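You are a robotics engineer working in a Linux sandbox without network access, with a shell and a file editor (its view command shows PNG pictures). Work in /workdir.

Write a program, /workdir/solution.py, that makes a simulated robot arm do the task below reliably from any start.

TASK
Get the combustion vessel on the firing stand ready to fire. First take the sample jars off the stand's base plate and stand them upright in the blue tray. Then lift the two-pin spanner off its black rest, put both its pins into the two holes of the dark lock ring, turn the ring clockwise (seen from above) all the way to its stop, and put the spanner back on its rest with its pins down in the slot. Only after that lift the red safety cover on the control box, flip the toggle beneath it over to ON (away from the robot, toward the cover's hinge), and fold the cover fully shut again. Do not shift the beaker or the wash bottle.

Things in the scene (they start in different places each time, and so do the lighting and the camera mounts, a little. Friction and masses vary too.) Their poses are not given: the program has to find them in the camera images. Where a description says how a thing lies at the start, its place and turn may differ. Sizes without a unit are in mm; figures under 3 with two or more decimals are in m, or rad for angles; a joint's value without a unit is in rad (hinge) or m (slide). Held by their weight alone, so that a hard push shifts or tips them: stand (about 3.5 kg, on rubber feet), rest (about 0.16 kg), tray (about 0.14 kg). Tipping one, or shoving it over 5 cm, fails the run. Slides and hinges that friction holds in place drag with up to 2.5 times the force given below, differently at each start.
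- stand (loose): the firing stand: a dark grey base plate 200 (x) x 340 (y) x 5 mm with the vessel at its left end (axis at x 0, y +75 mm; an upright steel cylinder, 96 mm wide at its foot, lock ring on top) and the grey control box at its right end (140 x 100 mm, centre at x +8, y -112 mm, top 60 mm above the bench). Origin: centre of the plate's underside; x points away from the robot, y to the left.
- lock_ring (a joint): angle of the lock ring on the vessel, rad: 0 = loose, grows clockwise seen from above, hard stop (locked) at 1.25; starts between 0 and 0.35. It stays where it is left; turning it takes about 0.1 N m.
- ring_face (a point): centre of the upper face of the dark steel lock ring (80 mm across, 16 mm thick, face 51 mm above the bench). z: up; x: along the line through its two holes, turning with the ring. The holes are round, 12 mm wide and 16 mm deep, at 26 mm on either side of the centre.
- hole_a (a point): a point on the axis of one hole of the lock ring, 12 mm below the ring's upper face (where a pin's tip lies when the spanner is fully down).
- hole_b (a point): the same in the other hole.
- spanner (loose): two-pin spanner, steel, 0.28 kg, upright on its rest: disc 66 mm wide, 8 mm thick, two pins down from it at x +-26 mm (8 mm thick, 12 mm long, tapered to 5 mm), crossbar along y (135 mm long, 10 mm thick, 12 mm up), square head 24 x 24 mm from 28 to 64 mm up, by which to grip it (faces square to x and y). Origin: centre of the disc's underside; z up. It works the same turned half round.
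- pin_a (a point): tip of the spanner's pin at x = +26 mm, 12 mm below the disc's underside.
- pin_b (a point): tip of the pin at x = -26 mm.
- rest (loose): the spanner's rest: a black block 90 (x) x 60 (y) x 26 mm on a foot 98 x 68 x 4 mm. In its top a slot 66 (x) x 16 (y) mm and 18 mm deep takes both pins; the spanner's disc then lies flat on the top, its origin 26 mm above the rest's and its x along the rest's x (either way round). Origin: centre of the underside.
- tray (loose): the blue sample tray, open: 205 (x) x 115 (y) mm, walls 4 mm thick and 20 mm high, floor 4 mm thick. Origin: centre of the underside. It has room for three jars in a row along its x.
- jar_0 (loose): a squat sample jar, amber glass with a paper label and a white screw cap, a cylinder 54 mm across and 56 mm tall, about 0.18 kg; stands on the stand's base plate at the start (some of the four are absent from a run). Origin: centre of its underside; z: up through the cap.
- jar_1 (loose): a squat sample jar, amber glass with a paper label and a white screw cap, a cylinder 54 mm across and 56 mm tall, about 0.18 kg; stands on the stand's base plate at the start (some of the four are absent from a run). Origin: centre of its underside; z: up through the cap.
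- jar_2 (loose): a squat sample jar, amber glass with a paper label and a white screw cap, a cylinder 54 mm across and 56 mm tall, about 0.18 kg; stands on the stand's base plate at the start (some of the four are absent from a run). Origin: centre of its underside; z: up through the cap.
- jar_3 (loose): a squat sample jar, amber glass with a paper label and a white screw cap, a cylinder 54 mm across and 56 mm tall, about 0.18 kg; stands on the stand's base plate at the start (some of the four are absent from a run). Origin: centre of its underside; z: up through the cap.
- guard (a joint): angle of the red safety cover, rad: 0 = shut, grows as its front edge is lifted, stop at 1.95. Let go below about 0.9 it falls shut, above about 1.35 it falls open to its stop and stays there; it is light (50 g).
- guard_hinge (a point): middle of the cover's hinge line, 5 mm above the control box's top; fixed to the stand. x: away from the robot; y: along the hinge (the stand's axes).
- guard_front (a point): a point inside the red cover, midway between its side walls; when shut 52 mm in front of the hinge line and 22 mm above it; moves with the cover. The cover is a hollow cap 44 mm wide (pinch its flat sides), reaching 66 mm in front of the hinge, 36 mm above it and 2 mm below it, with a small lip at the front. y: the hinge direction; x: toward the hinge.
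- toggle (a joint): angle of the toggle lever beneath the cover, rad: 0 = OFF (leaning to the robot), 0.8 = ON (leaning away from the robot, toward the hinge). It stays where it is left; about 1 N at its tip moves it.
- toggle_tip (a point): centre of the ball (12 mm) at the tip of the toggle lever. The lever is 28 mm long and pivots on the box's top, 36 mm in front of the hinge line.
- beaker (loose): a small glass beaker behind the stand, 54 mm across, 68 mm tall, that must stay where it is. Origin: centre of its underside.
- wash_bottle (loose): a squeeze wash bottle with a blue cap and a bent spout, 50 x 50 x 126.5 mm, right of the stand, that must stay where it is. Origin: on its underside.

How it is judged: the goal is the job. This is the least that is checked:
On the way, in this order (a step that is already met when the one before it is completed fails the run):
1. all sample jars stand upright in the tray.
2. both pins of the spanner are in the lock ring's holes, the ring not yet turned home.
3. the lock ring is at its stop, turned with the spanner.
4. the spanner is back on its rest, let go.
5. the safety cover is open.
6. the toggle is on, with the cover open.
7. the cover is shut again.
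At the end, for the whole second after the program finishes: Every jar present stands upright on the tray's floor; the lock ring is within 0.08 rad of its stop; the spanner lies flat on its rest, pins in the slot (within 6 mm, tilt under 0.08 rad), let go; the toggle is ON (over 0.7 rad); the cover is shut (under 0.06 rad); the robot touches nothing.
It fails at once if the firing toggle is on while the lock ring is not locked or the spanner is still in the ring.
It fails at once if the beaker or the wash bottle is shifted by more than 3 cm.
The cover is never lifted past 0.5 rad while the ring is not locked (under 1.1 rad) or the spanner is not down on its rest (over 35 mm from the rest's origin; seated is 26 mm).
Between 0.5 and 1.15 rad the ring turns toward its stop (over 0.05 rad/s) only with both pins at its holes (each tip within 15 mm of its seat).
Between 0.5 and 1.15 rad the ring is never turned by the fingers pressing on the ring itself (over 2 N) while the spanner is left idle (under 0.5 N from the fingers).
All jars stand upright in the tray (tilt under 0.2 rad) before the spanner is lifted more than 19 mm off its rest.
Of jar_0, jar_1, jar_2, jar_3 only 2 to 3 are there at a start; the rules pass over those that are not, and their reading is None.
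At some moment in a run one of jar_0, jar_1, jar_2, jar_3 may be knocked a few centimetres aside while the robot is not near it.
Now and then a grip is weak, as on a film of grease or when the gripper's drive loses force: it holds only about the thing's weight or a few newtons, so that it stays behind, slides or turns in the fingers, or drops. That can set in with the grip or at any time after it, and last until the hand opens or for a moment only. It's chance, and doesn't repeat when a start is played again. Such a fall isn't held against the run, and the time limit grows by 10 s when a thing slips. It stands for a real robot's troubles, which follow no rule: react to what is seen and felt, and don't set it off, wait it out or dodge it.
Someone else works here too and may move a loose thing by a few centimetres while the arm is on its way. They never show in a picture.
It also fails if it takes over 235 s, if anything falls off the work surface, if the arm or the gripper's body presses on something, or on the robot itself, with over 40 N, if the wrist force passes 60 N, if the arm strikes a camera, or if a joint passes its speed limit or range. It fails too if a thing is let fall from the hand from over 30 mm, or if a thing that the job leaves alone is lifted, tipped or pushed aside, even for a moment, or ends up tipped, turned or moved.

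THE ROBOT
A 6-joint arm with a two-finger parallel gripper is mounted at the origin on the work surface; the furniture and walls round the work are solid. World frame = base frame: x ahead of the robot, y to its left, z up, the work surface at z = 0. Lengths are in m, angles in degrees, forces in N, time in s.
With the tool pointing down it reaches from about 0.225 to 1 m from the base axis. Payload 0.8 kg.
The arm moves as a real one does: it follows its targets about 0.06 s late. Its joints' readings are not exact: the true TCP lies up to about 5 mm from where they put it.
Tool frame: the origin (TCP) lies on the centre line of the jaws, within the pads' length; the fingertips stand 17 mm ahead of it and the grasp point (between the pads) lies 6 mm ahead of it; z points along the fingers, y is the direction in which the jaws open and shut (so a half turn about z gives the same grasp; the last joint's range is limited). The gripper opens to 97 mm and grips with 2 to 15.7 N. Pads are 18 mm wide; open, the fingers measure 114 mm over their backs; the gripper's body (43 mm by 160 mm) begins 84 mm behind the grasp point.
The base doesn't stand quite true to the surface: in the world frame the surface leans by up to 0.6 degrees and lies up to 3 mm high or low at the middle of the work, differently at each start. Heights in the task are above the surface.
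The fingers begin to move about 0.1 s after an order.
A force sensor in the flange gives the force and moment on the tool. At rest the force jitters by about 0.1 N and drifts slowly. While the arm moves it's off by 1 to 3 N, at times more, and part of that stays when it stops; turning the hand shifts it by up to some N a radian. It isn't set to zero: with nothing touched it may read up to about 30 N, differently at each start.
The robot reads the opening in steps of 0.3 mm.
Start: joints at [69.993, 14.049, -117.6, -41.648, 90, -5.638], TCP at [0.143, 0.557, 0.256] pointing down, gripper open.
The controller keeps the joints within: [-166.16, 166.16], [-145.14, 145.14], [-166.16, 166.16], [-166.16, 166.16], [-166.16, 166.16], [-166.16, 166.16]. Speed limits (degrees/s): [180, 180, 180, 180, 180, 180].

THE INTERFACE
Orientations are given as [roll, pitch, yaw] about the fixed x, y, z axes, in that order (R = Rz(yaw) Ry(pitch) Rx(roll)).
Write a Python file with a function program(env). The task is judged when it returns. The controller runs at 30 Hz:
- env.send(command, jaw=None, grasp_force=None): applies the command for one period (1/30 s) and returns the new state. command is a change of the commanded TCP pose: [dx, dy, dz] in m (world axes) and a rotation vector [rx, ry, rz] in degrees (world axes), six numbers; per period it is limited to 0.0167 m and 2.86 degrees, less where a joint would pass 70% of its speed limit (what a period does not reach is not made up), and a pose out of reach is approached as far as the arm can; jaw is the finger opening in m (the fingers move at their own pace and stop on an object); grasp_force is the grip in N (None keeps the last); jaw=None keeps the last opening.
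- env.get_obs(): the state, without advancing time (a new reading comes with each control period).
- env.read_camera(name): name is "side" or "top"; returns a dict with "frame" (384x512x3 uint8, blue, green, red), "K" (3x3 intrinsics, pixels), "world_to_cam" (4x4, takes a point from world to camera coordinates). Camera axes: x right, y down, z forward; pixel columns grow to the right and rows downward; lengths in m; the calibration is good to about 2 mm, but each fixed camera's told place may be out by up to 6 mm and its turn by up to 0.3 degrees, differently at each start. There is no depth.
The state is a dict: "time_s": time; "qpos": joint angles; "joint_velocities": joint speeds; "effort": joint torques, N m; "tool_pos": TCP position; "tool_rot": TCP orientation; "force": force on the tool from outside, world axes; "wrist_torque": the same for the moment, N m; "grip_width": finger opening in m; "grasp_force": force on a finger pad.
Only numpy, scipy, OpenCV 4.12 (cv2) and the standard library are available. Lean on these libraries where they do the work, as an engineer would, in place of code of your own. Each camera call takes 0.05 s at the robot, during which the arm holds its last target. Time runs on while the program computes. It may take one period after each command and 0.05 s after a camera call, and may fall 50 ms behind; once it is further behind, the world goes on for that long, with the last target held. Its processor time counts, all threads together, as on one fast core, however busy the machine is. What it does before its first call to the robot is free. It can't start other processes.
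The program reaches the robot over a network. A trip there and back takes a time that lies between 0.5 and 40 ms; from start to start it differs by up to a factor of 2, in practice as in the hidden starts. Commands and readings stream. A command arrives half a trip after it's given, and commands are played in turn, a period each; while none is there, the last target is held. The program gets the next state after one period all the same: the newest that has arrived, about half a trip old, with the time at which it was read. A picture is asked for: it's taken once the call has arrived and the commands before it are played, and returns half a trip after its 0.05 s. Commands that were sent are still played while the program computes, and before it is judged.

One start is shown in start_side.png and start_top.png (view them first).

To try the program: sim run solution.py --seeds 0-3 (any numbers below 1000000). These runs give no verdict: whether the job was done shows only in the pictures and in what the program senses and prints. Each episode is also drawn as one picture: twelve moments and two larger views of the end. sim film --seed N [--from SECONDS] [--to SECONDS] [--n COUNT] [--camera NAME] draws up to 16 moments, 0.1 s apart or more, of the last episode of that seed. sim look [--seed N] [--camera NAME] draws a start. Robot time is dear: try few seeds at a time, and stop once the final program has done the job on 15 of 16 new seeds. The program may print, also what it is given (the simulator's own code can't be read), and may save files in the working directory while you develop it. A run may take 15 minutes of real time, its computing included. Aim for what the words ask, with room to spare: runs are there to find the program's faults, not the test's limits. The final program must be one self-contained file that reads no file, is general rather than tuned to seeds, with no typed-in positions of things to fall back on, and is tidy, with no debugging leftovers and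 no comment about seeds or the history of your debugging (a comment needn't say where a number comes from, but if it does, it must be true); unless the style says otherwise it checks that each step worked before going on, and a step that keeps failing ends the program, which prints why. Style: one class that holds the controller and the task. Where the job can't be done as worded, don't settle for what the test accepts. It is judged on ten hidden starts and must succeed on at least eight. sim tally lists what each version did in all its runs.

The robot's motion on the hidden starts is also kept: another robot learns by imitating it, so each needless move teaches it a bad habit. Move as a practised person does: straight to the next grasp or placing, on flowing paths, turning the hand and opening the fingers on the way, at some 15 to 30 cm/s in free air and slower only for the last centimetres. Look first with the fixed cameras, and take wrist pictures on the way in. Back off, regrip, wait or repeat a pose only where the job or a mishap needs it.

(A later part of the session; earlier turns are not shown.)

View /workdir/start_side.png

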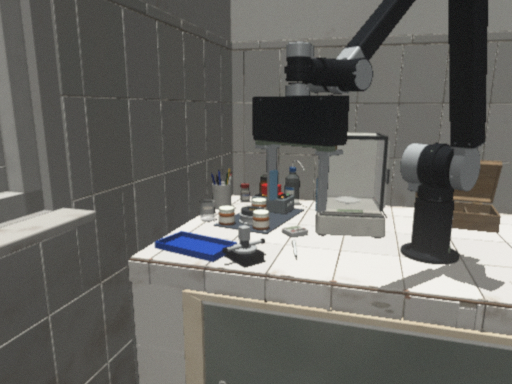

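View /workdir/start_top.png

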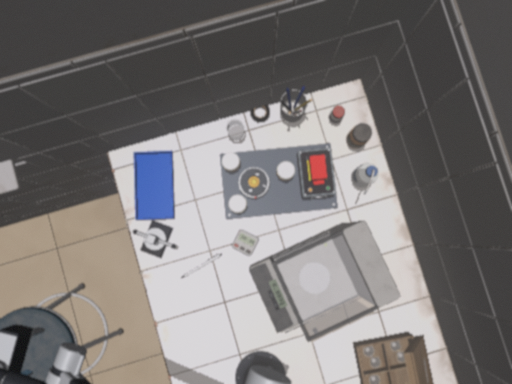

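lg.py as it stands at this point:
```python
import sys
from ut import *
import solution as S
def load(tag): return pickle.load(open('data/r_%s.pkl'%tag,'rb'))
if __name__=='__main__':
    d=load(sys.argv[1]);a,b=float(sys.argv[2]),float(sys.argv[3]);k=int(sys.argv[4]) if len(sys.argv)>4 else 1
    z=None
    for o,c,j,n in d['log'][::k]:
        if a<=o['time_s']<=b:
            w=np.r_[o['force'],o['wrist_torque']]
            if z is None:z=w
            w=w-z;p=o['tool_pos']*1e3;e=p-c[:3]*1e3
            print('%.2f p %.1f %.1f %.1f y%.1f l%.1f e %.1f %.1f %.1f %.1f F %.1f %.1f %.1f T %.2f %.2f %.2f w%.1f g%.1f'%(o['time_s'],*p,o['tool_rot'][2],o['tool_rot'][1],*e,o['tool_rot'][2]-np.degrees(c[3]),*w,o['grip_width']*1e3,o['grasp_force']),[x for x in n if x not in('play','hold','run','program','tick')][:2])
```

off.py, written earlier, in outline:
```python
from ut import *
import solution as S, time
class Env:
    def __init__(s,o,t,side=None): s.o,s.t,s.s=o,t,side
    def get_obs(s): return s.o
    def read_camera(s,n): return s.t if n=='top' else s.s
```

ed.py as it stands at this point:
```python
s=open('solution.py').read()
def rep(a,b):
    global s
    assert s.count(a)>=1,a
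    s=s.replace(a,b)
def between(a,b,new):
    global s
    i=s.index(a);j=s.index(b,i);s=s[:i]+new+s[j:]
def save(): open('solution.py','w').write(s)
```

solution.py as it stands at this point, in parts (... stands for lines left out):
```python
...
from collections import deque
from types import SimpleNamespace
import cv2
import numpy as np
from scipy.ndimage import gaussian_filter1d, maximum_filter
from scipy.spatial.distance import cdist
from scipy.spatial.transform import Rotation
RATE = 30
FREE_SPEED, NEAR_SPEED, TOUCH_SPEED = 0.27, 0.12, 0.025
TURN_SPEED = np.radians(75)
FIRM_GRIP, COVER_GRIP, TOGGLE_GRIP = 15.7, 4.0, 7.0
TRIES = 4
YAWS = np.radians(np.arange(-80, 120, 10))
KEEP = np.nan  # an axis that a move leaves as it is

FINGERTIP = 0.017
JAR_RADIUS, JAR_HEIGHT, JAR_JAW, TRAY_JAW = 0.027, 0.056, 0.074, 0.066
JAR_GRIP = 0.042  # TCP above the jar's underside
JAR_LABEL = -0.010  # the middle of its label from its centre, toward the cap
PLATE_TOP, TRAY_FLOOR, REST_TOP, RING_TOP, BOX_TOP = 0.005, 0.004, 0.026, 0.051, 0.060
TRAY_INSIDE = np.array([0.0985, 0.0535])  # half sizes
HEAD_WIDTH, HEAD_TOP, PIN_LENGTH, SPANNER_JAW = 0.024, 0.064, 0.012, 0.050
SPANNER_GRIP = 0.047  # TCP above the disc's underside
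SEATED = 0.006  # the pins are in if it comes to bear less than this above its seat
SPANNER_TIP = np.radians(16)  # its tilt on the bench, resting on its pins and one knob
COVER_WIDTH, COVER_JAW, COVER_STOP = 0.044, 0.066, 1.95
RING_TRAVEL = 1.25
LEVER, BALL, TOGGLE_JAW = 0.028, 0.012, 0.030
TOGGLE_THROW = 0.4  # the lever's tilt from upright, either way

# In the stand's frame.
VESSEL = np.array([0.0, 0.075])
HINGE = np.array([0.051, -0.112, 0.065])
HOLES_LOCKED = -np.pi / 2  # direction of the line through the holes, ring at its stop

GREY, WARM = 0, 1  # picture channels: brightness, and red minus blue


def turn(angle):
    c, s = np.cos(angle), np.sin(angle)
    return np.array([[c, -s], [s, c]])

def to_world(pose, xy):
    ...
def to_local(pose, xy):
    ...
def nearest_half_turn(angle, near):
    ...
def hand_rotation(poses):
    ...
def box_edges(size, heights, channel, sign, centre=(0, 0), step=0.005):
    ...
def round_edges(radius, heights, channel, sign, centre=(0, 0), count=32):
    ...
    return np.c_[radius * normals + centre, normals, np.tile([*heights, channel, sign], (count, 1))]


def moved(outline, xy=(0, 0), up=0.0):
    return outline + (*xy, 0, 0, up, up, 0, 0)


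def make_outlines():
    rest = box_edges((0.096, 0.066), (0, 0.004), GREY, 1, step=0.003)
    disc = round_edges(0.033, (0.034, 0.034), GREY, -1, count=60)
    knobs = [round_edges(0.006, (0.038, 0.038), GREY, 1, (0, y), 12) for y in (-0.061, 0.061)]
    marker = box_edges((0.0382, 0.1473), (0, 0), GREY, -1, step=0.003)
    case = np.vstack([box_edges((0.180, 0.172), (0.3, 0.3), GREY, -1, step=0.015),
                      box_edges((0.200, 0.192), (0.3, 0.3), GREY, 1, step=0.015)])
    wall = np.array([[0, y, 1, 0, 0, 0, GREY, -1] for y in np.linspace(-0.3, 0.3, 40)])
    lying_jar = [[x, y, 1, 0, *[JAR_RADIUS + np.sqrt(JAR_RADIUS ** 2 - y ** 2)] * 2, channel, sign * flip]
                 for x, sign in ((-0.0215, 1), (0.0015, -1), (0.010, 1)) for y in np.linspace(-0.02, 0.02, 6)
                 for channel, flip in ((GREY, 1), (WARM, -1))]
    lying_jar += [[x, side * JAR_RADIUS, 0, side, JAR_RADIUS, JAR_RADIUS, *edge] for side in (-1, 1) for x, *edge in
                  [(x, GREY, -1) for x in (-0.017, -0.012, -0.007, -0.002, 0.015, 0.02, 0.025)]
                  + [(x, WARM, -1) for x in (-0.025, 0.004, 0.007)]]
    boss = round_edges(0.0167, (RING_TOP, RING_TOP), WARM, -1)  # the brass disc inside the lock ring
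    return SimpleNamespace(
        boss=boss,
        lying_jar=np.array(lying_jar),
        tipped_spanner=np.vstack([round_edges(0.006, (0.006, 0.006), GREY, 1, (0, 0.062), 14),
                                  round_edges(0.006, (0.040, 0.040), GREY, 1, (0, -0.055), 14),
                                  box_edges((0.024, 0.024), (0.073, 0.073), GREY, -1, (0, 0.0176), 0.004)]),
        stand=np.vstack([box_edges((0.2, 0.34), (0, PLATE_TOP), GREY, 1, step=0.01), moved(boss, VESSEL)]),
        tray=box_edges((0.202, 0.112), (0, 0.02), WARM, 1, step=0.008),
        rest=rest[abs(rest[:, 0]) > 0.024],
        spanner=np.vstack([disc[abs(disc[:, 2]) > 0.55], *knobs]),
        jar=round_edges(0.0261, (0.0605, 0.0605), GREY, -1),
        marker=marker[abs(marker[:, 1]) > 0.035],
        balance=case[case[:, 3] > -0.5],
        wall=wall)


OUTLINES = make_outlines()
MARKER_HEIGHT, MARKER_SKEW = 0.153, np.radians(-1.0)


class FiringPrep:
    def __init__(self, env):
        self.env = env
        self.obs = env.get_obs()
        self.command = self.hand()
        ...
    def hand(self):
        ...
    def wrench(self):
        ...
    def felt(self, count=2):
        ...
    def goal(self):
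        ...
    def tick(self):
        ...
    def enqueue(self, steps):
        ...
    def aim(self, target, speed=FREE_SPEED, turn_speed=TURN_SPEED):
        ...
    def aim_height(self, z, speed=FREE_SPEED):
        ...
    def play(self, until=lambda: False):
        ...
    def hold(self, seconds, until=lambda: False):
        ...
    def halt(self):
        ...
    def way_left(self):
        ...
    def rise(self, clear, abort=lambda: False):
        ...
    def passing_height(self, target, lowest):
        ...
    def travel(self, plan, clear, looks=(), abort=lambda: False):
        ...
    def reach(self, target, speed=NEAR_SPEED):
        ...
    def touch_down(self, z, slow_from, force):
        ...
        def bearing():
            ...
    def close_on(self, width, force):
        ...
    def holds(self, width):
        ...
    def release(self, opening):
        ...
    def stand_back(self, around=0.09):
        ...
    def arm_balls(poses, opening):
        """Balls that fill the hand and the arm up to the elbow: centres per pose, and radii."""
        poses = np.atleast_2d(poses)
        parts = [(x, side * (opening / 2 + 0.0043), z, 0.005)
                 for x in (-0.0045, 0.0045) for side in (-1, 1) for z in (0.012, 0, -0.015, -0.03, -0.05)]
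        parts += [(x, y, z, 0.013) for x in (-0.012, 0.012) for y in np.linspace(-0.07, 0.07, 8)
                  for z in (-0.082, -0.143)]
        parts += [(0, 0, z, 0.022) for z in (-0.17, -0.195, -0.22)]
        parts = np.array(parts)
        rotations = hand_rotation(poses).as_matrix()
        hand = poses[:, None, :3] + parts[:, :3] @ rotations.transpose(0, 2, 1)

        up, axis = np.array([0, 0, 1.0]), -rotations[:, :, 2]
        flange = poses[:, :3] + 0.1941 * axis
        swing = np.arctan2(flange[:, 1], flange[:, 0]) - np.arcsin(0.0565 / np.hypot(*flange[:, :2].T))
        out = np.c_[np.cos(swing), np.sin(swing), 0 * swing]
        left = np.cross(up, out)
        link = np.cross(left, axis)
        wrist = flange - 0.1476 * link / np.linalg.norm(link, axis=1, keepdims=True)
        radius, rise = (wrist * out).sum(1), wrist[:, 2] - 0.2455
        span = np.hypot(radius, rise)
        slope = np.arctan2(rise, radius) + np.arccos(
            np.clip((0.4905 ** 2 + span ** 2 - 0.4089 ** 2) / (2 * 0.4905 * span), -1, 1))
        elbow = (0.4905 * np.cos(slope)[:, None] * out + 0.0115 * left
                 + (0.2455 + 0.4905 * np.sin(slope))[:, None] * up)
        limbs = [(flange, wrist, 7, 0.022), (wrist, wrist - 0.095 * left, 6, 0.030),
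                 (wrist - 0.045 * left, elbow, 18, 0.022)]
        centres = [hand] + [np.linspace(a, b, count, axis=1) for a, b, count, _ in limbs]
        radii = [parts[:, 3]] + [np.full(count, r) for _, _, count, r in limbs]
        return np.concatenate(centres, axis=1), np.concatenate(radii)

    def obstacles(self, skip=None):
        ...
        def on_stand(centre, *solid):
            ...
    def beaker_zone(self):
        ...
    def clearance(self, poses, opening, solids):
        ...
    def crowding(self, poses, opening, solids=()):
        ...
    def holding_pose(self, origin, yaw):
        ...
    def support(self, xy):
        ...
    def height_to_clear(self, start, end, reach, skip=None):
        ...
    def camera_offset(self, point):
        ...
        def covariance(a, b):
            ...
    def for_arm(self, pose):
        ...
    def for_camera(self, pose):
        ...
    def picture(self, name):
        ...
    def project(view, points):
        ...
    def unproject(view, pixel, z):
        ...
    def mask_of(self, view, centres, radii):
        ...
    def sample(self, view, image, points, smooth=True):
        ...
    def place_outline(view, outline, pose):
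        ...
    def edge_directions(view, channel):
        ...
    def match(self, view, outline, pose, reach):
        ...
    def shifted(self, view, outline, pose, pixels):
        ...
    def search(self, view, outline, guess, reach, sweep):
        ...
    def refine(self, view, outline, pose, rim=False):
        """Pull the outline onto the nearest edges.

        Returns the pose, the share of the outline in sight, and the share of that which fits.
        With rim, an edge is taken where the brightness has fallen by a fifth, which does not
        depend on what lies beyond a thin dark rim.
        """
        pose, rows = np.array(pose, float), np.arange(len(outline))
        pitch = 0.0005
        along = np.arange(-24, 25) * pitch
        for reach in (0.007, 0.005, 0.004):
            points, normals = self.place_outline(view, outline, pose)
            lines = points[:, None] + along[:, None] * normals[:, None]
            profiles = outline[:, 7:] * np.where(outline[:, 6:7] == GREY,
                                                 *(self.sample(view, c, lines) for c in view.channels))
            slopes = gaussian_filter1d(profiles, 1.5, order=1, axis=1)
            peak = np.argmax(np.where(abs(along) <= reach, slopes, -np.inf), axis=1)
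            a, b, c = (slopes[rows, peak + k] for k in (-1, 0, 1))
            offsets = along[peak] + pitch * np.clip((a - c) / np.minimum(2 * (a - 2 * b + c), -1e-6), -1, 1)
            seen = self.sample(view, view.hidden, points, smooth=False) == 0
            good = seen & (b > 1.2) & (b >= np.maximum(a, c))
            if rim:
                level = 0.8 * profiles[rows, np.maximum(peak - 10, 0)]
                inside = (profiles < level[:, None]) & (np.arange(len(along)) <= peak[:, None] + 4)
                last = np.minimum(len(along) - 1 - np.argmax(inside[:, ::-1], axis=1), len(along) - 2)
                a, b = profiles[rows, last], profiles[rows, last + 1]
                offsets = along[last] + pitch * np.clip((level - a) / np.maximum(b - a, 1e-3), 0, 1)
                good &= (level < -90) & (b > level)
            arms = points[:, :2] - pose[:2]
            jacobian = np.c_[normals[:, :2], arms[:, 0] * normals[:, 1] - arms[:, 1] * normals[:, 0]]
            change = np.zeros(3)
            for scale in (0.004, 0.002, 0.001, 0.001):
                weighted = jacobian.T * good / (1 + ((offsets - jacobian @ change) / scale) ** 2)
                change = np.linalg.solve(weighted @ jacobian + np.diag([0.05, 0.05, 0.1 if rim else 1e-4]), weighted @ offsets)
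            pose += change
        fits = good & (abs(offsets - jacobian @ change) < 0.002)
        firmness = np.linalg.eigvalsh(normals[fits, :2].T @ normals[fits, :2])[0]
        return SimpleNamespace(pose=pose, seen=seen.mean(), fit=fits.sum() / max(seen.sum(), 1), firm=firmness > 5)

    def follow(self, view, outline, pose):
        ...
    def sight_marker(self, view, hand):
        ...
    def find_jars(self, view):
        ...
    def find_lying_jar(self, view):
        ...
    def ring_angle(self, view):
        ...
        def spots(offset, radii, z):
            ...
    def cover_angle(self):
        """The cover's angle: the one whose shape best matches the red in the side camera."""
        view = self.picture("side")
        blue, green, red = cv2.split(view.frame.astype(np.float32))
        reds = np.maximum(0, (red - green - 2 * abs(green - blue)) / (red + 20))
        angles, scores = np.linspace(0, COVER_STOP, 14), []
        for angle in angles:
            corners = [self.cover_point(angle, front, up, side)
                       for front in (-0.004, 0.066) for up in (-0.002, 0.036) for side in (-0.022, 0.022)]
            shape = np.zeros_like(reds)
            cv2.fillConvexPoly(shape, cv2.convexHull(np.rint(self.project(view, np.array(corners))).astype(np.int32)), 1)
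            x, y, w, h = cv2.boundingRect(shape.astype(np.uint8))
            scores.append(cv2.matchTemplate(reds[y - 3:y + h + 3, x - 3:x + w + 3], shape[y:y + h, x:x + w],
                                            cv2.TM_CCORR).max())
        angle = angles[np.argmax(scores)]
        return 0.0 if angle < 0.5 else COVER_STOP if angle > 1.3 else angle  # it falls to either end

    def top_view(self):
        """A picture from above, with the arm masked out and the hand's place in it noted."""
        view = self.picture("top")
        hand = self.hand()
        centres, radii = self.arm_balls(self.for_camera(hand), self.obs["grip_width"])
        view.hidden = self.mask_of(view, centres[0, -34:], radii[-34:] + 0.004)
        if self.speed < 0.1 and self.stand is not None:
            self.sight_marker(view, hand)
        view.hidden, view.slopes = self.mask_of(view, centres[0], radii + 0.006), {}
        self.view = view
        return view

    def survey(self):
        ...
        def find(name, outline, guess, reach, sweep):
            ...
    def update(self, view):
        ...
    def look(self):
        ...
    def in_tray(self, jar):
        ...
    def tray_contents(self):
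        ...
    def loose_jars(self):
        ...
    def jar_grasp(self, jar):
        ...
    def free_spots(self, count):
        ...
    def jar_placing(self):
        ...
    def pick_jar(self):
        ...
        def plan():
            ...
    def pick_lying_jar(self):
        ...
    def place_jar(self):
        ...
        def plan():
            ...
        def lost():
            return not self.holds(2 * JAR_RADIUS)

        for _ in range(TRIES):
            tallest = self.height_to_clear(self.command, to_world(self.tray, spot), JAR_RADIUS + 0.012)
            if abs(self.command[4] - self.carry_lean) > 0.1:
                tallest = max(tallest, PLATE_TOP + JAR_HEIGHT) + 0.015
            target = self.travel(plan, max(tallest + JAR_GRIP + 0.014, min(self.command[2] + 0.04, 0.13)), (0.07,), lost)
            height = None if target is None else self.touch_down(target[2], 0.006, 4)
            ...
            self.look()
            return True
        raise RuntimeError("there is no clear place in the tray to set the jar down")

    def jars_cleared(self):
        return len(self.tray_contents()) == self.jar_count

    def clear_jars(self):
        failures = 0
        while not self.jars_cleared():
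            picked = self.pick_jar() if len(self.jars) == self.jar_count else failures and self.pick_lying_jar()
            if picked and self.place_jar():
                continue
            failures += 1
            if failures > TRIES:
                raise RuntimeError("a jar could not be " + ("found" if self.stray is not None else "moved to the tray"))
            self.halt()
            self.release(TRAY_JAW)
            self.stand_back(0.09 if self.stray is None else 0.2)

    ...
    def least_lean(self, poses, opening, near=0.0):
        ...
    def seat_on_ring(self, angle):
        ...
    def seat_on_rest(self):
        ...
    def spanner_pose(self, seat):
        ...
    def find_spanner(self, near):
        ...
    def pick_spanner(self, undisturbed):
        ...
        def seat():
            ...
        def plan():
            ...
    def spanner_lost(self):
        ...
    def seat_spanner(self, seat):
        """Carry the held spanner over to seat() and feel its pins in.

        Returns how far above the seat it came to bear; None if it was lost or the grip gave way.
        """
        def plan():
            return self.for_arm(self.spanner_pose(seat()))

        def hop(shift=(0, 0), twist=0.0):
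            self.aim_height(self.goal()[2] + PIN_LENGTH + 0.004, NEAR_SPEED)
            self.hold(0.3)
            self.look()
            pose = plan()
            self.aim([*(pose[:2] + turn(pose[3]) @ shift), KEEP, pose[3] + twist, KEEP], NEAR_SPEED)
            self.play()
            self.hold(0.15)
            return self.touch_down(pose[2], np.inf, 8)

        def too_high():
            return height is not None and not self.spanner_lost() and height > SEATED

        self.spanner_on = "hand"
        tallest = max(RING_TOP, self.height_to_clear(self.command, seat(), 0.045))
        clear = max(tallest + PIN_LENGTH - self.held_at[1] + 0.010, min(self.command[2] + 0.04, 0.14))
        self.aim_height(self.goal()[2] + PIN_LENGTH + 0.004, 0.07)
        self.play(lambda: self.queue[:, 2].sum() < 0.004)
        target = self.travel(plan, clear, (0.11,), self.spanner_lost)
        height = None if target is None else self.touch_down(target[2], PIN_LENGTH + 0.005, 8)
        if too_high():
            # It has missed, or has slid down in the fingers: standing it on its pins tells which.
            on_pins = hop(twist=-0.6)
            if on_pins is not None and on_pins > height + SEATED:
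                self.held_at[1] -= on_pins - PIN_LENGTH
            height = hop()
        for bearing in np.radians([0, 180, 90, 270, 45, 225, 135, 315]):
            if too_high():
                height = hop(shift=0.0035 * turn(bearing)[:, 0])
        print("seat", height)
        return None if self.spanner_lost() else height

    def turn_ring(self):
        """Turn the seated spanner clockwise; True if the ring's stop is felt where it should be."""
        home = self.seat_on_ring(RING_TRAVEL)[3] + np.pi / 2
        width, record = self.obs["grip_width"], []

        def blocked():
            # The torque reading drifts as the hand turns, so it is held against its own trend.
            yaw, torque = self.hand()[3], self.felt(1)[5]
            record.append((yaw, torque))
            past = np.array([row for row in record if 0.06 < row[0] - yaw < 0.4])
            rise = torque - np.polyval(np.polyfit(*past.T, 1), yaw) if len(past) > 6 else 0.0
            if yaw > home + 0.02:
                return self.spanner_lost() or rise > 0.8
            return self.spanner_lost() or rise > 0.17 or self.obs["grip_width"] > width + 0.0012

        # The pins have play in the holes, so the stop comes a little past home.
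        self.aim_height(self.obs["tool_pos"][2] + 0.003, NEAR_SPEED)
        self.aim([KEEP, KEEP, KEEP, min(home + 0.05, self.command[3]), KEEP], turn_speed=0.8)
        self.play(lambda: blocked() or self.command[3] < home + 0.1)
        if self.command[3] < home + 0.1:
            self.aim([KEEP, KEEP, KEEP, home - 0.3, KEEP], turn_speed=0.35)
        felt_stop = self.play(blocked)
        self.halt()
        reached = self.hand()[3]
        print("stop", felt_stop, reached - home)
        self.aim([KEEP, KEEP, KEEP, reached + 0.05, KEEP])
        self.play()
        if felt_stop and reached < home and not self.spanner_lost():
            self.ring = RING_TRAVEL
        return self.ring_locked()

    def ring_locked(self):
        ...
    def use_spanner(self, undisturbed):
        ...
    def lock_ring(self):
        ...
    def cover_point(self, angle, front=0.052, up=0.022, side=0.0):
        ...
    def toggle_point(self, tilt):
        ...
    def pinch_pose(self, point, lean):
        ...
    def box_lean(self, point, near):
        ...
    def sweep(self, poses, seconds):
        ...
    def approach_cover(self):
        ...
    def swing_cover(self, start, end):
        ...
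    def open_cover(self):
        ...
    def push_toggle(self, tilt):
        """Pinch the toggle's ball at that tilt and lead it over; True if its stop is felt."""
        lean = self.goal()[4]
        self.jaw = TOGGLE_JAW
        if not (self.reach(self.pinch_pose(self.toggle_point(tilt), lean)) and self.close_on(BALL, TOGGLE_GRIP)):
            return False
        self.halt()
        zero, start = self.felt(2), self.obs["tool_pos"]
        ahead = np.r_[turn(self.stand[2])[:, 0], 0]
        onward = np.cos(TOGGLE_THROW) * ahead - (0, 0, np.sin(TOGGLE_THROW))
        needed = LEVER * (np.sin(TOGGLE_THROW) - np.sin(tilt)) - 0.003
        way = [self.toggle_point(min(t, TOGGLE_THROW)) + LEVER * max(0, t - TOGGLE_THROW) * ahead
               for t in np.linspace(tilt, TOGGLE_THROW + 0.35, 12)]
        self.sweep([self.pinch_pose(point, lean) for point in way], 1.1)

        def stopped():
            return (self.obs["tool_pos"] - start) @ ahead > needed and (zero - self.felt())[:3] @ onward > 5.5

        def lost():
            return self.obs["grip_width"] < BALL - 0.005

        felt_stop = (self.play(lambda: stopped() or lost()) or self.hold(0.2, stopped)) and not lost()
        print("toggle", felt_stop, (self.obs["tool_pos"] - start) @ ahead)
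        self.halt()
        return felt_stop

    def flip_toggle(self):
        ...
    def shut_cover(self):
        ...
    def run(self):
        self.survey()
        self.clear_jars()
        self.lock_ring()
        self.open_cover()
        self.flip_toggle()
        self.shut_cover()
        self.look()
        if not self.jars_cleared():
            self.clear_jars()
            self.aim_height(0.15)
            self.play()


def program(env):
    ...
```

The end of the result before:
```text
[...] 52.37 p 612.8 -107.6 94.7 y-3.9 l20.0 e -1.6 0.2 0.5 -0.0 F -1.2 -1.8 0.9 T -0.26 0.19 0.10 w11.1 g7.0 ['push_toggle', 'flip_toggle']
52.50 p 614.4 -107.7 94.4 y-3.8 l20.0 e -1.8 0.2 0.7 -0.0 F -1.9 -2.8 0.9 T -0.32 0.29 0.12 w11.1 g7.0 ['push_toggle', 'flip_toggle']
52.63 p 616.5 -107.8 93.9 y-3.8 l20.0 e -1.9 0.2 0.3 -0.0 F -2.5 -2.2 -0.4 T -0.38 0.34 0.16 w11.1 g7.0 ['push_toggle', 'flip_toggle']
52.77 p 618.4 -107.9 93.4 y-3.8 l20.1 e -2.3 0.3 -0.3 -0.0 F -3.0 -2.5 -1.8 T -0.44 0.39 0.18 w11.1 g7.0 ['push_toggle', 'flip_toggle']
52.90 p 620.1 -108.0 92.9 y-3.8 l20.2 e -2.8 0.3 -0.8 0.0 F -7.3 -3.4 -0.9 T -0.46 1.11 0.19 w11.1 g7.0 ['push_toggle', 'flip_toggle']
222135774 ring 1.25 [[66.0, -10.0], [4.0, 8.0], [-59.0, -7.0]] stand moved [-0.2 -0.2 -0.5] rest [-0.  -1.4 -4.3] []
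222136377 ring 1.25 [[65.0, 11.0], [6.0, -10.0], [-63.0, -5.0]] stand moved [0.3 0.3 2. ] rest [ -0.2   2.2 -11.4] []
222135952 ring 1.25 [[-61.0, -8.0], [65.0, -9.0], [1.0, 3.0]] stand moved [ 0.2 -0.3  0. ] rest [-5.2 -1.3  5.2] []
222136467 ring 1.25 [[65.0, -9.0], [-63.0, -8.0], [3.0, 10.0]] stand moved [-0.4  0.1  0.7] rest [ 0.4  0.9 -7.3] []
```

```bash
cd /workdir && cat > a21.py <<'E'
from lg import *
from off import Env
import glob
F=[]
for f in sorted(glob.glob('data/r_*.pkl')):
    d=pickle.load(open(f,'rb'))
    if not any('shut_cover' in l[3] for l in d['log']) and 'r_22' in f[:9] and not any('pick_spanner' in l[3] for l in d['log']): continue
    P=[p for p in d['pics'] if 'stand' in p]
    for p in [P[0]]+[p for p in P if any(n in d['log'][max(p['i']-1,0)][3] for n in('approach_cover','open_cover'))][:2]:
        r=S.FiringPrep(Env(p['obs'],p['cam']));r.sightings=list(d['sight']);r.stand,r.rest=p['stand'],p['rest'];v=r.top_view()
        s=r.seat_on_rest();g=r.search(v,S.OUTLINES.spanner,s[[0,1,3]],2,.2);F.append((g.fit,g.seen,np.linalg.norm(g.pose[:2]-s[:2])*1e3,float(f[7:16])))
F=np.array(F);print(len(F));print(F[np.argsort(F[:,0])[:6]]);print(F[np.argsort(F[:,1])[:3]]);print(F[np.argsort(-F[:,2])[:4]])
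E
python3 a21.py; awk 'length>120{print FILENAME": "FNR": "length}' solution.py; python3 -m pyflakes solution.py
```

```text
92
[[7.7419e-01 1.0000e+00 1.3804e+00 2.1956e+08]
 [8.2258e-01 1.0000e+00 2.4052e-01 2.1956e+08]
 [8.3871e-01 1.0000e+00 6.2021e-01 2.2105e+08]
 [8.5484e-01 1.0000e+00 1.4099e-01 2.1956e+08]
 [8.5484e-01 1.0000e+00 3.7000e-01 2.1993e+08]
 [8.5484e-01 1.0000e+00 8.7832e-01 2.1992e+08]]
[[8.8710e-01 1.0000e+00 5.9774e-01 2.1910e+08]
 [7.7419e-01 1.0000e+00 1.3804e+00 2.1956e+08]
 [8.7097e-01 1.0000e+00 3.5059e-01 2.1956e+08]]
[[8.8710e-01 1.0000e+00 3.3812e+00 2.1993e+08]
 [8.8710e-01 1.0000e+00 3.2395e+00 2.1993e+08]
 [9.5161e-01 1.0000e+00 2.6917e+00 2.2214e+08]
 [9.6774e-01 1.0000e+00 2.6303e+00 2.2214e+08]]
solution.py: 575: 127
solution.py: 688: 121
solution.py: 850: 121
```

```bash
cd /workdir && cat > e5.py <<'E'
from ed import *
rep('        print("seat", height)\n','')
rep('        print("stop", felt_stop, reached - home)\n','')
rep('        print("toggle", felt_stop, (self.obs["tool_pos"] - start) @ ahead)\n','')
rep('''                change = np.linalg.solve(weighted @ jacobian + np.diag([0.05, 0.05, 0.1 if rim else 1e-4]), weighted @ offsets)
''','''                change = np.linalg.solve(weighted @ jacobian + damping, weighted @ offsets)
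''')
rep('''        pitch = 0.0005
''','''        pitch, damping = 0.0005, np.diag([0.05, 0.05, 0.1 if rim else 1e-4])
''')
rep('''            cv2.fillConvexPoly(shape, cv2.convexHull(np.rint(self.project(view, np.array(corners))).astype(np.int32)), 1)
            x, y, w, h = cv2.boundingRect(shape.astype(np.uint8))
''','''            hull = cv2.convexHull(np.rint(self.project(view, np.array(corners))).astype(np.int32))
            cv2.fillConvexPoly(shape, hull, 1)
            x, y, w, h = cv2.boundingRect(hull)
''')
rep('''            target = self.travel(plan, max(tallest + JAR_GRIP + 0.014, min(self.command[2] + 0.04, 0.13)), (0.07,), lost)
''','''            clear = max(tallest + JAR_GRIP + 0.014, min(self.command[2] + 0.04, 0.13))
            target = self.travel(plan, clear, (0.07,), lost)
''')
between('''        hand = self.hand()
        centres, radii = self.arm_balls(self.for_camera(hand)''','''        if self.speed < 0.1''','''        hand = self.hand()
        pose = self.for_camera(hand)
        centres, radii = self.arm_balls(pose, self.obs["grip_width"])
        past_gripper = np.linalg.norm(centres[0] - pose[:3], axis=1) > MARKER_HEIGHT + 0.012
        view.hidden = self.mask_of(view, centres[0, past_gripper], radii[past_gripper] + 0.004)
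''')
rep('''MARKER_HEIGHT, MARKER_SKEW = 0.153, np.radians(-1.0)
''','')
rep('''GREY, WARM = 0, 1''','''# The robot. The marker is the bright plate on top of the gripper's body.
SHOULDER_HEIGHT, UPPER_ARM, FOREARM, WRIST_LINK = 0.2455, 0.4905, 0.4089, 0.1476
WRIST_HEIGHT, WRIST_ASIDE = 0.1941, 0.0565  # the last joint: behind the TCP, and beside the arm's plane
FINGERTIP, MARKER_HEIGHT, MARKER_SKEW = 0.017, 0.153, np.radians(-1.0)

GREY, WARM = 0, 1''')
rep('''FINGERTIP = 0.017
JAR_RADIUS''','''JAR_RADIUS''')
between('''        flange = poses[:, :3] + 0.1941''','''        limbs = [''','''        flange = poses[:, :3] + WRIST_HEIGHT * axis
        swing = np.arctan2(flange[:, 1], flange[:, 0]) - np.arcsin(WRIST_ASIDE / np.hypot(*flange[:, :2].T))
        out = np.c_[np.cos(swing), np.sin(swing), 0 * swing]
        left = np.cross(up, out)
        link = np.cross(left, axis)
        wrist = flange - WRIST_LINK * link / np.linalg.norm(link, axis=1, keepdims=True)
        radius, rise = (wrist * out).sum(1), wrist[:, 2] - SHOULDER_HEIGHT
        span = np.hypot(radius, rise)
        slope = np.arctan2(rise, radius) + np.arccos(
            np.clip((UPPER_ARM ** 2 + span ** 2 - FOREARM ** 2) / (2 * UPPER_ARM * span), -1, 1))
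        elbow = (UPPER_ARM * np.cos(slope)[:, None] * out + 0.0115 * left
                 + (SHOULDER_HEIGHT + UPPER_ARM * np.sin(slope))[:, None] * up)
''')
rep('''def make_outlines():
''','''def make_outlines():
    """What the top camera shows of each thing, and of the tall balance and the wall that the arm must miss."""
''')
rep('''        # The pins have play in the holes, so the stop comes a little past home.
        self.aim_height(self.obs["tool_pos"][2] + 0.003, NEAR_SPEED)
''','''        # The disc is eased off the ring's face. The pins have play, so the stop comes a little past home.
        self.aim_height(self.obs["tool_pos"][2] + 0.003, NEAR_SPEED)
''')
rep('''    def clear_jars(self):
        failures''','''    def clear_jars(self):
        """Move jars to the tray until all stand in it. One that is not seen standing has fallen over."""
        failures''')
rep('''        if not self.jars_cleared():
            self.clear_jars()
            self.aim_height(0.15)
            self.play()
''','''        if not self.jars_cleared():  # one may have been knocked meanwhile
            self.clear_jars()
            self.aim_height(0.15)
            self.play()
''')
save()
E
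python3 e5.py; awk 'length>120{print FILENAME": "FNR": "length}' solution.py; grep -n print solution.py; python3 - <<'E'
import ast,re
s=open('/workdir/solution.py').read();t=ast.parse(s)
names=[n.id for n in ast.walk(t) if isinstance(n,ast.Name) and n.id.isupper() and isinstance(n.ctx,ast.Store)]+[n.name for n in ast.walk(t) if isinstance(n,ast.FunctionDef)]
print([n for n in names if len(re.findall(r'\b'+n+r'\b',s))<2])
E
sed -n 1,60p solution.py; sim run solution.py --seeds 100-107
```

```text
1199:        print("Stopped:", reason)
['program', '__init__']
"""Get the combustion vessel on the firing stand ready to fire.

Things are found by fitting their outlines to the top camera's picture. The same
pictures show the bright top plate of the gripper, which ties the camera to the arm.
Plans are made in the camera's world frame and converted to the arm's when sent.

A thing's pose is (x, y, yaw). The hand's pose is (x, y, z, yaw, lean), where lean tips
the wrist toward the tool's x axis, about the line along which the jaws shut.
Units: m, rad, N, s.
"""
from collections import deque
from types import SimpleNamespace

import cv2
import numpy as np
from scipy.ndimage import gaussian_filter1d, maximum_filter
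from scipy.spatial.distance import cdist
from scipy.spatial.transform import Rotation

RATE = 30
FREE_SPEED, NEAR_SPEED, TOUCH_SPEED = 0.27, 0.12, 0.025
TURN_SPEED = np.radians(75)
FIRM_GRIP, COVER_GRIP, TOGGLE_GRIP = 15.7, 4.0, 7.0
TRIES = 4
YAWS = np.radians(np.arange(-80, 120, 10))
KEEP = np.nan  # an axis that a move leaves as it is

JAR_RADIUS, JAR_HEIGHT, JAR_JAW, TRAY_JAW = 0.027, 0.056, 0.074, 0.066
JAR_GRIP = 0.042  # TCP above the jar's underside
JAR_LABEL = -0.010  # the middle of its label from its centre, toward the cap
PLATE_TOP, TRAY_FLOOR, REST_TOP, RING_TOP, BOX_TOP = 0.005, 0.004, 0.026, 0.051, 0.060
TRAY_INSIDE = np.array([0.0985, 0.0535])  # half sizes
HEAD_WIDTH, HEAD_TOP, PIN_LENGTH, SPANNER_JAW = 0.024, 0.064, 0.012, 0.050
SPANNER_GRIP = 0.047  # TCP above the disc's underside
SEATED = 0.006  # the pins are in if it comes to bear less than this above its seat
SPANNER_TIP = np.radians(16)  # its tilt on the bench, resting on its pins and one knob
COVER_WIDTH, COVER_JAW, COVER_STOP = 0.044, 0.066, 1.95
RING_TRAVEL = 1.25
LEVER, BALL, TOGGLE_JAW = 0.028, 0.012, 0.030
TOGGLE_THROW = 0.4  # the lever's tilt from upright, either way

# In the stand's frame.
VESSEL = np.array([0.0, 0.075])
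HINGE = np.array([0.051, -0.112, 0.065])
HOLES_LOCKED = -np.pi / 2  # direction of the line through the holes, ring at its stop

# The robot. The marker is the bright plate on top of the gripper's body.
SHOULDER_HEIGHT, UPPER_ARM, FOREARM, WRIST_LINK = 0.2455, 0.4905, 0.4089, 0.1476
WRIST_HEIGHT, WRIST_ASIDE = 0.1941, 0.0565  # the last joint: behind the TCP, and beside the arm's plane
FINGERTIP, MARKER_HEIGHT, MARKER_SKEW = 0.017, 0.153, np.radians(-1.0)

GREY, WARM = 0, 1  # picture channels: brightness, and red minus blue


def turn(angle):
    c, s = np.cos(angle), np.sin(angle)
    return np.array([[c, -s], [s, c]])


def to_world(pose, xy):
seed 100: ran (13.94 s, 0.1 s of it while the program computed)
  peaks (forces smoothed over 0.04 s; joint_speed as a share of its limit): {'wrist_N': 11.95, 'joint_speed': 0.19}; upsets: ['jar_1 knocked at 6.8 s']
  printed:
    Stopped: there is no room for the arm where the hand must go
seed 101: ran (35.29 s, 0.19 s of it while the program computed)
  peaks (forces smoothed over 0.04 s; joint_speed as a share of its limit): {'wrist_N': 13.54, 'joint_speed': 0.43}; upsets: ['jar_1 knocked at 25.5 s']
seed 102: ran (38.52 s, 0.17 s of it while the program computed)
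  peaks (forces smoothed over 0.04 s; joint_speed as a share of its limit): {'wrist_N': 16.66, 'joint_speed': 0.38}; upsets: ['tray was moved 26 mm at 1.9 s', 'jar_3 knocked at 9.1 s']
seed 103: ran (35.95 s, 0.28 s of it while the program computed)
  peaks (forces smoothed over 0.04 s; joint_speed as a share of its limit): {'wrist_N': 13.83, 'joint_speed': 0.3}; upsets: ['tray was moved 18 mm at 1.9 s', 'jar_3 knocked at 19.6 s']
seed 104: ran (42.2 s, 0.12 s of it while the program computed)
  peaks (forces smoothed over 0.04 s; joint_speed as a share of its limit): {'wrist_N': 17.25, 'joint_speed': 0.45}; upsets: ['jar_0 knocked at 24.3 s']
seed 105: ran (35.8 s, 0.14 s of it while the program computed)
  peaks (forces smoothed over 0.04 s; joint_speed as a share of its limit): {'wrist_N': 13.68, 'joint_speed': 0.45}; upsets: ['tray was moved 29 mm at 1.5 s', 'jar_2 knocked at 25.1 s']
seed 106: ran (43.14 s, 0.06 s of it while the program computed)
  peaks (forces smoothed over 0.04 s; joint_speed as a share of its limit): {'wrist_N': 12.44, 'joint_speed': 0.37}; upsets: ['jar_1 knocked at 37.7 s']
seed 107: ran (42.92 s, 0.2 s of it while the program computed)
  peaks (forces smoothed over 0.04 s; joint_speed as a share of its limit): {'wrist_N': 13.88, 'joint_speed': 0.42}
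seed 100 drawn, picture: /workdir/pics/film_66_100.png
seed 101 drawn, picture: /workdir/pics/film_66_101.png
seed 102 drawn, picture: /workdir/pics/film_66_102.png
seed 103 drawn, picture: /workdir/pics/film_66_103.png
seed 104 drawn, picture: /workdir/pics/film_66_104.png
seed 105 drawn, picture: /workdir/pics/film_66_105.png
seed 106 drawn, picture: /workdir/pics/film_66_106.png
seed 107 drawn, picture: /workdir/pics/film_66_107.png
8 run
```

View /workdir/pics/film_66_100.png

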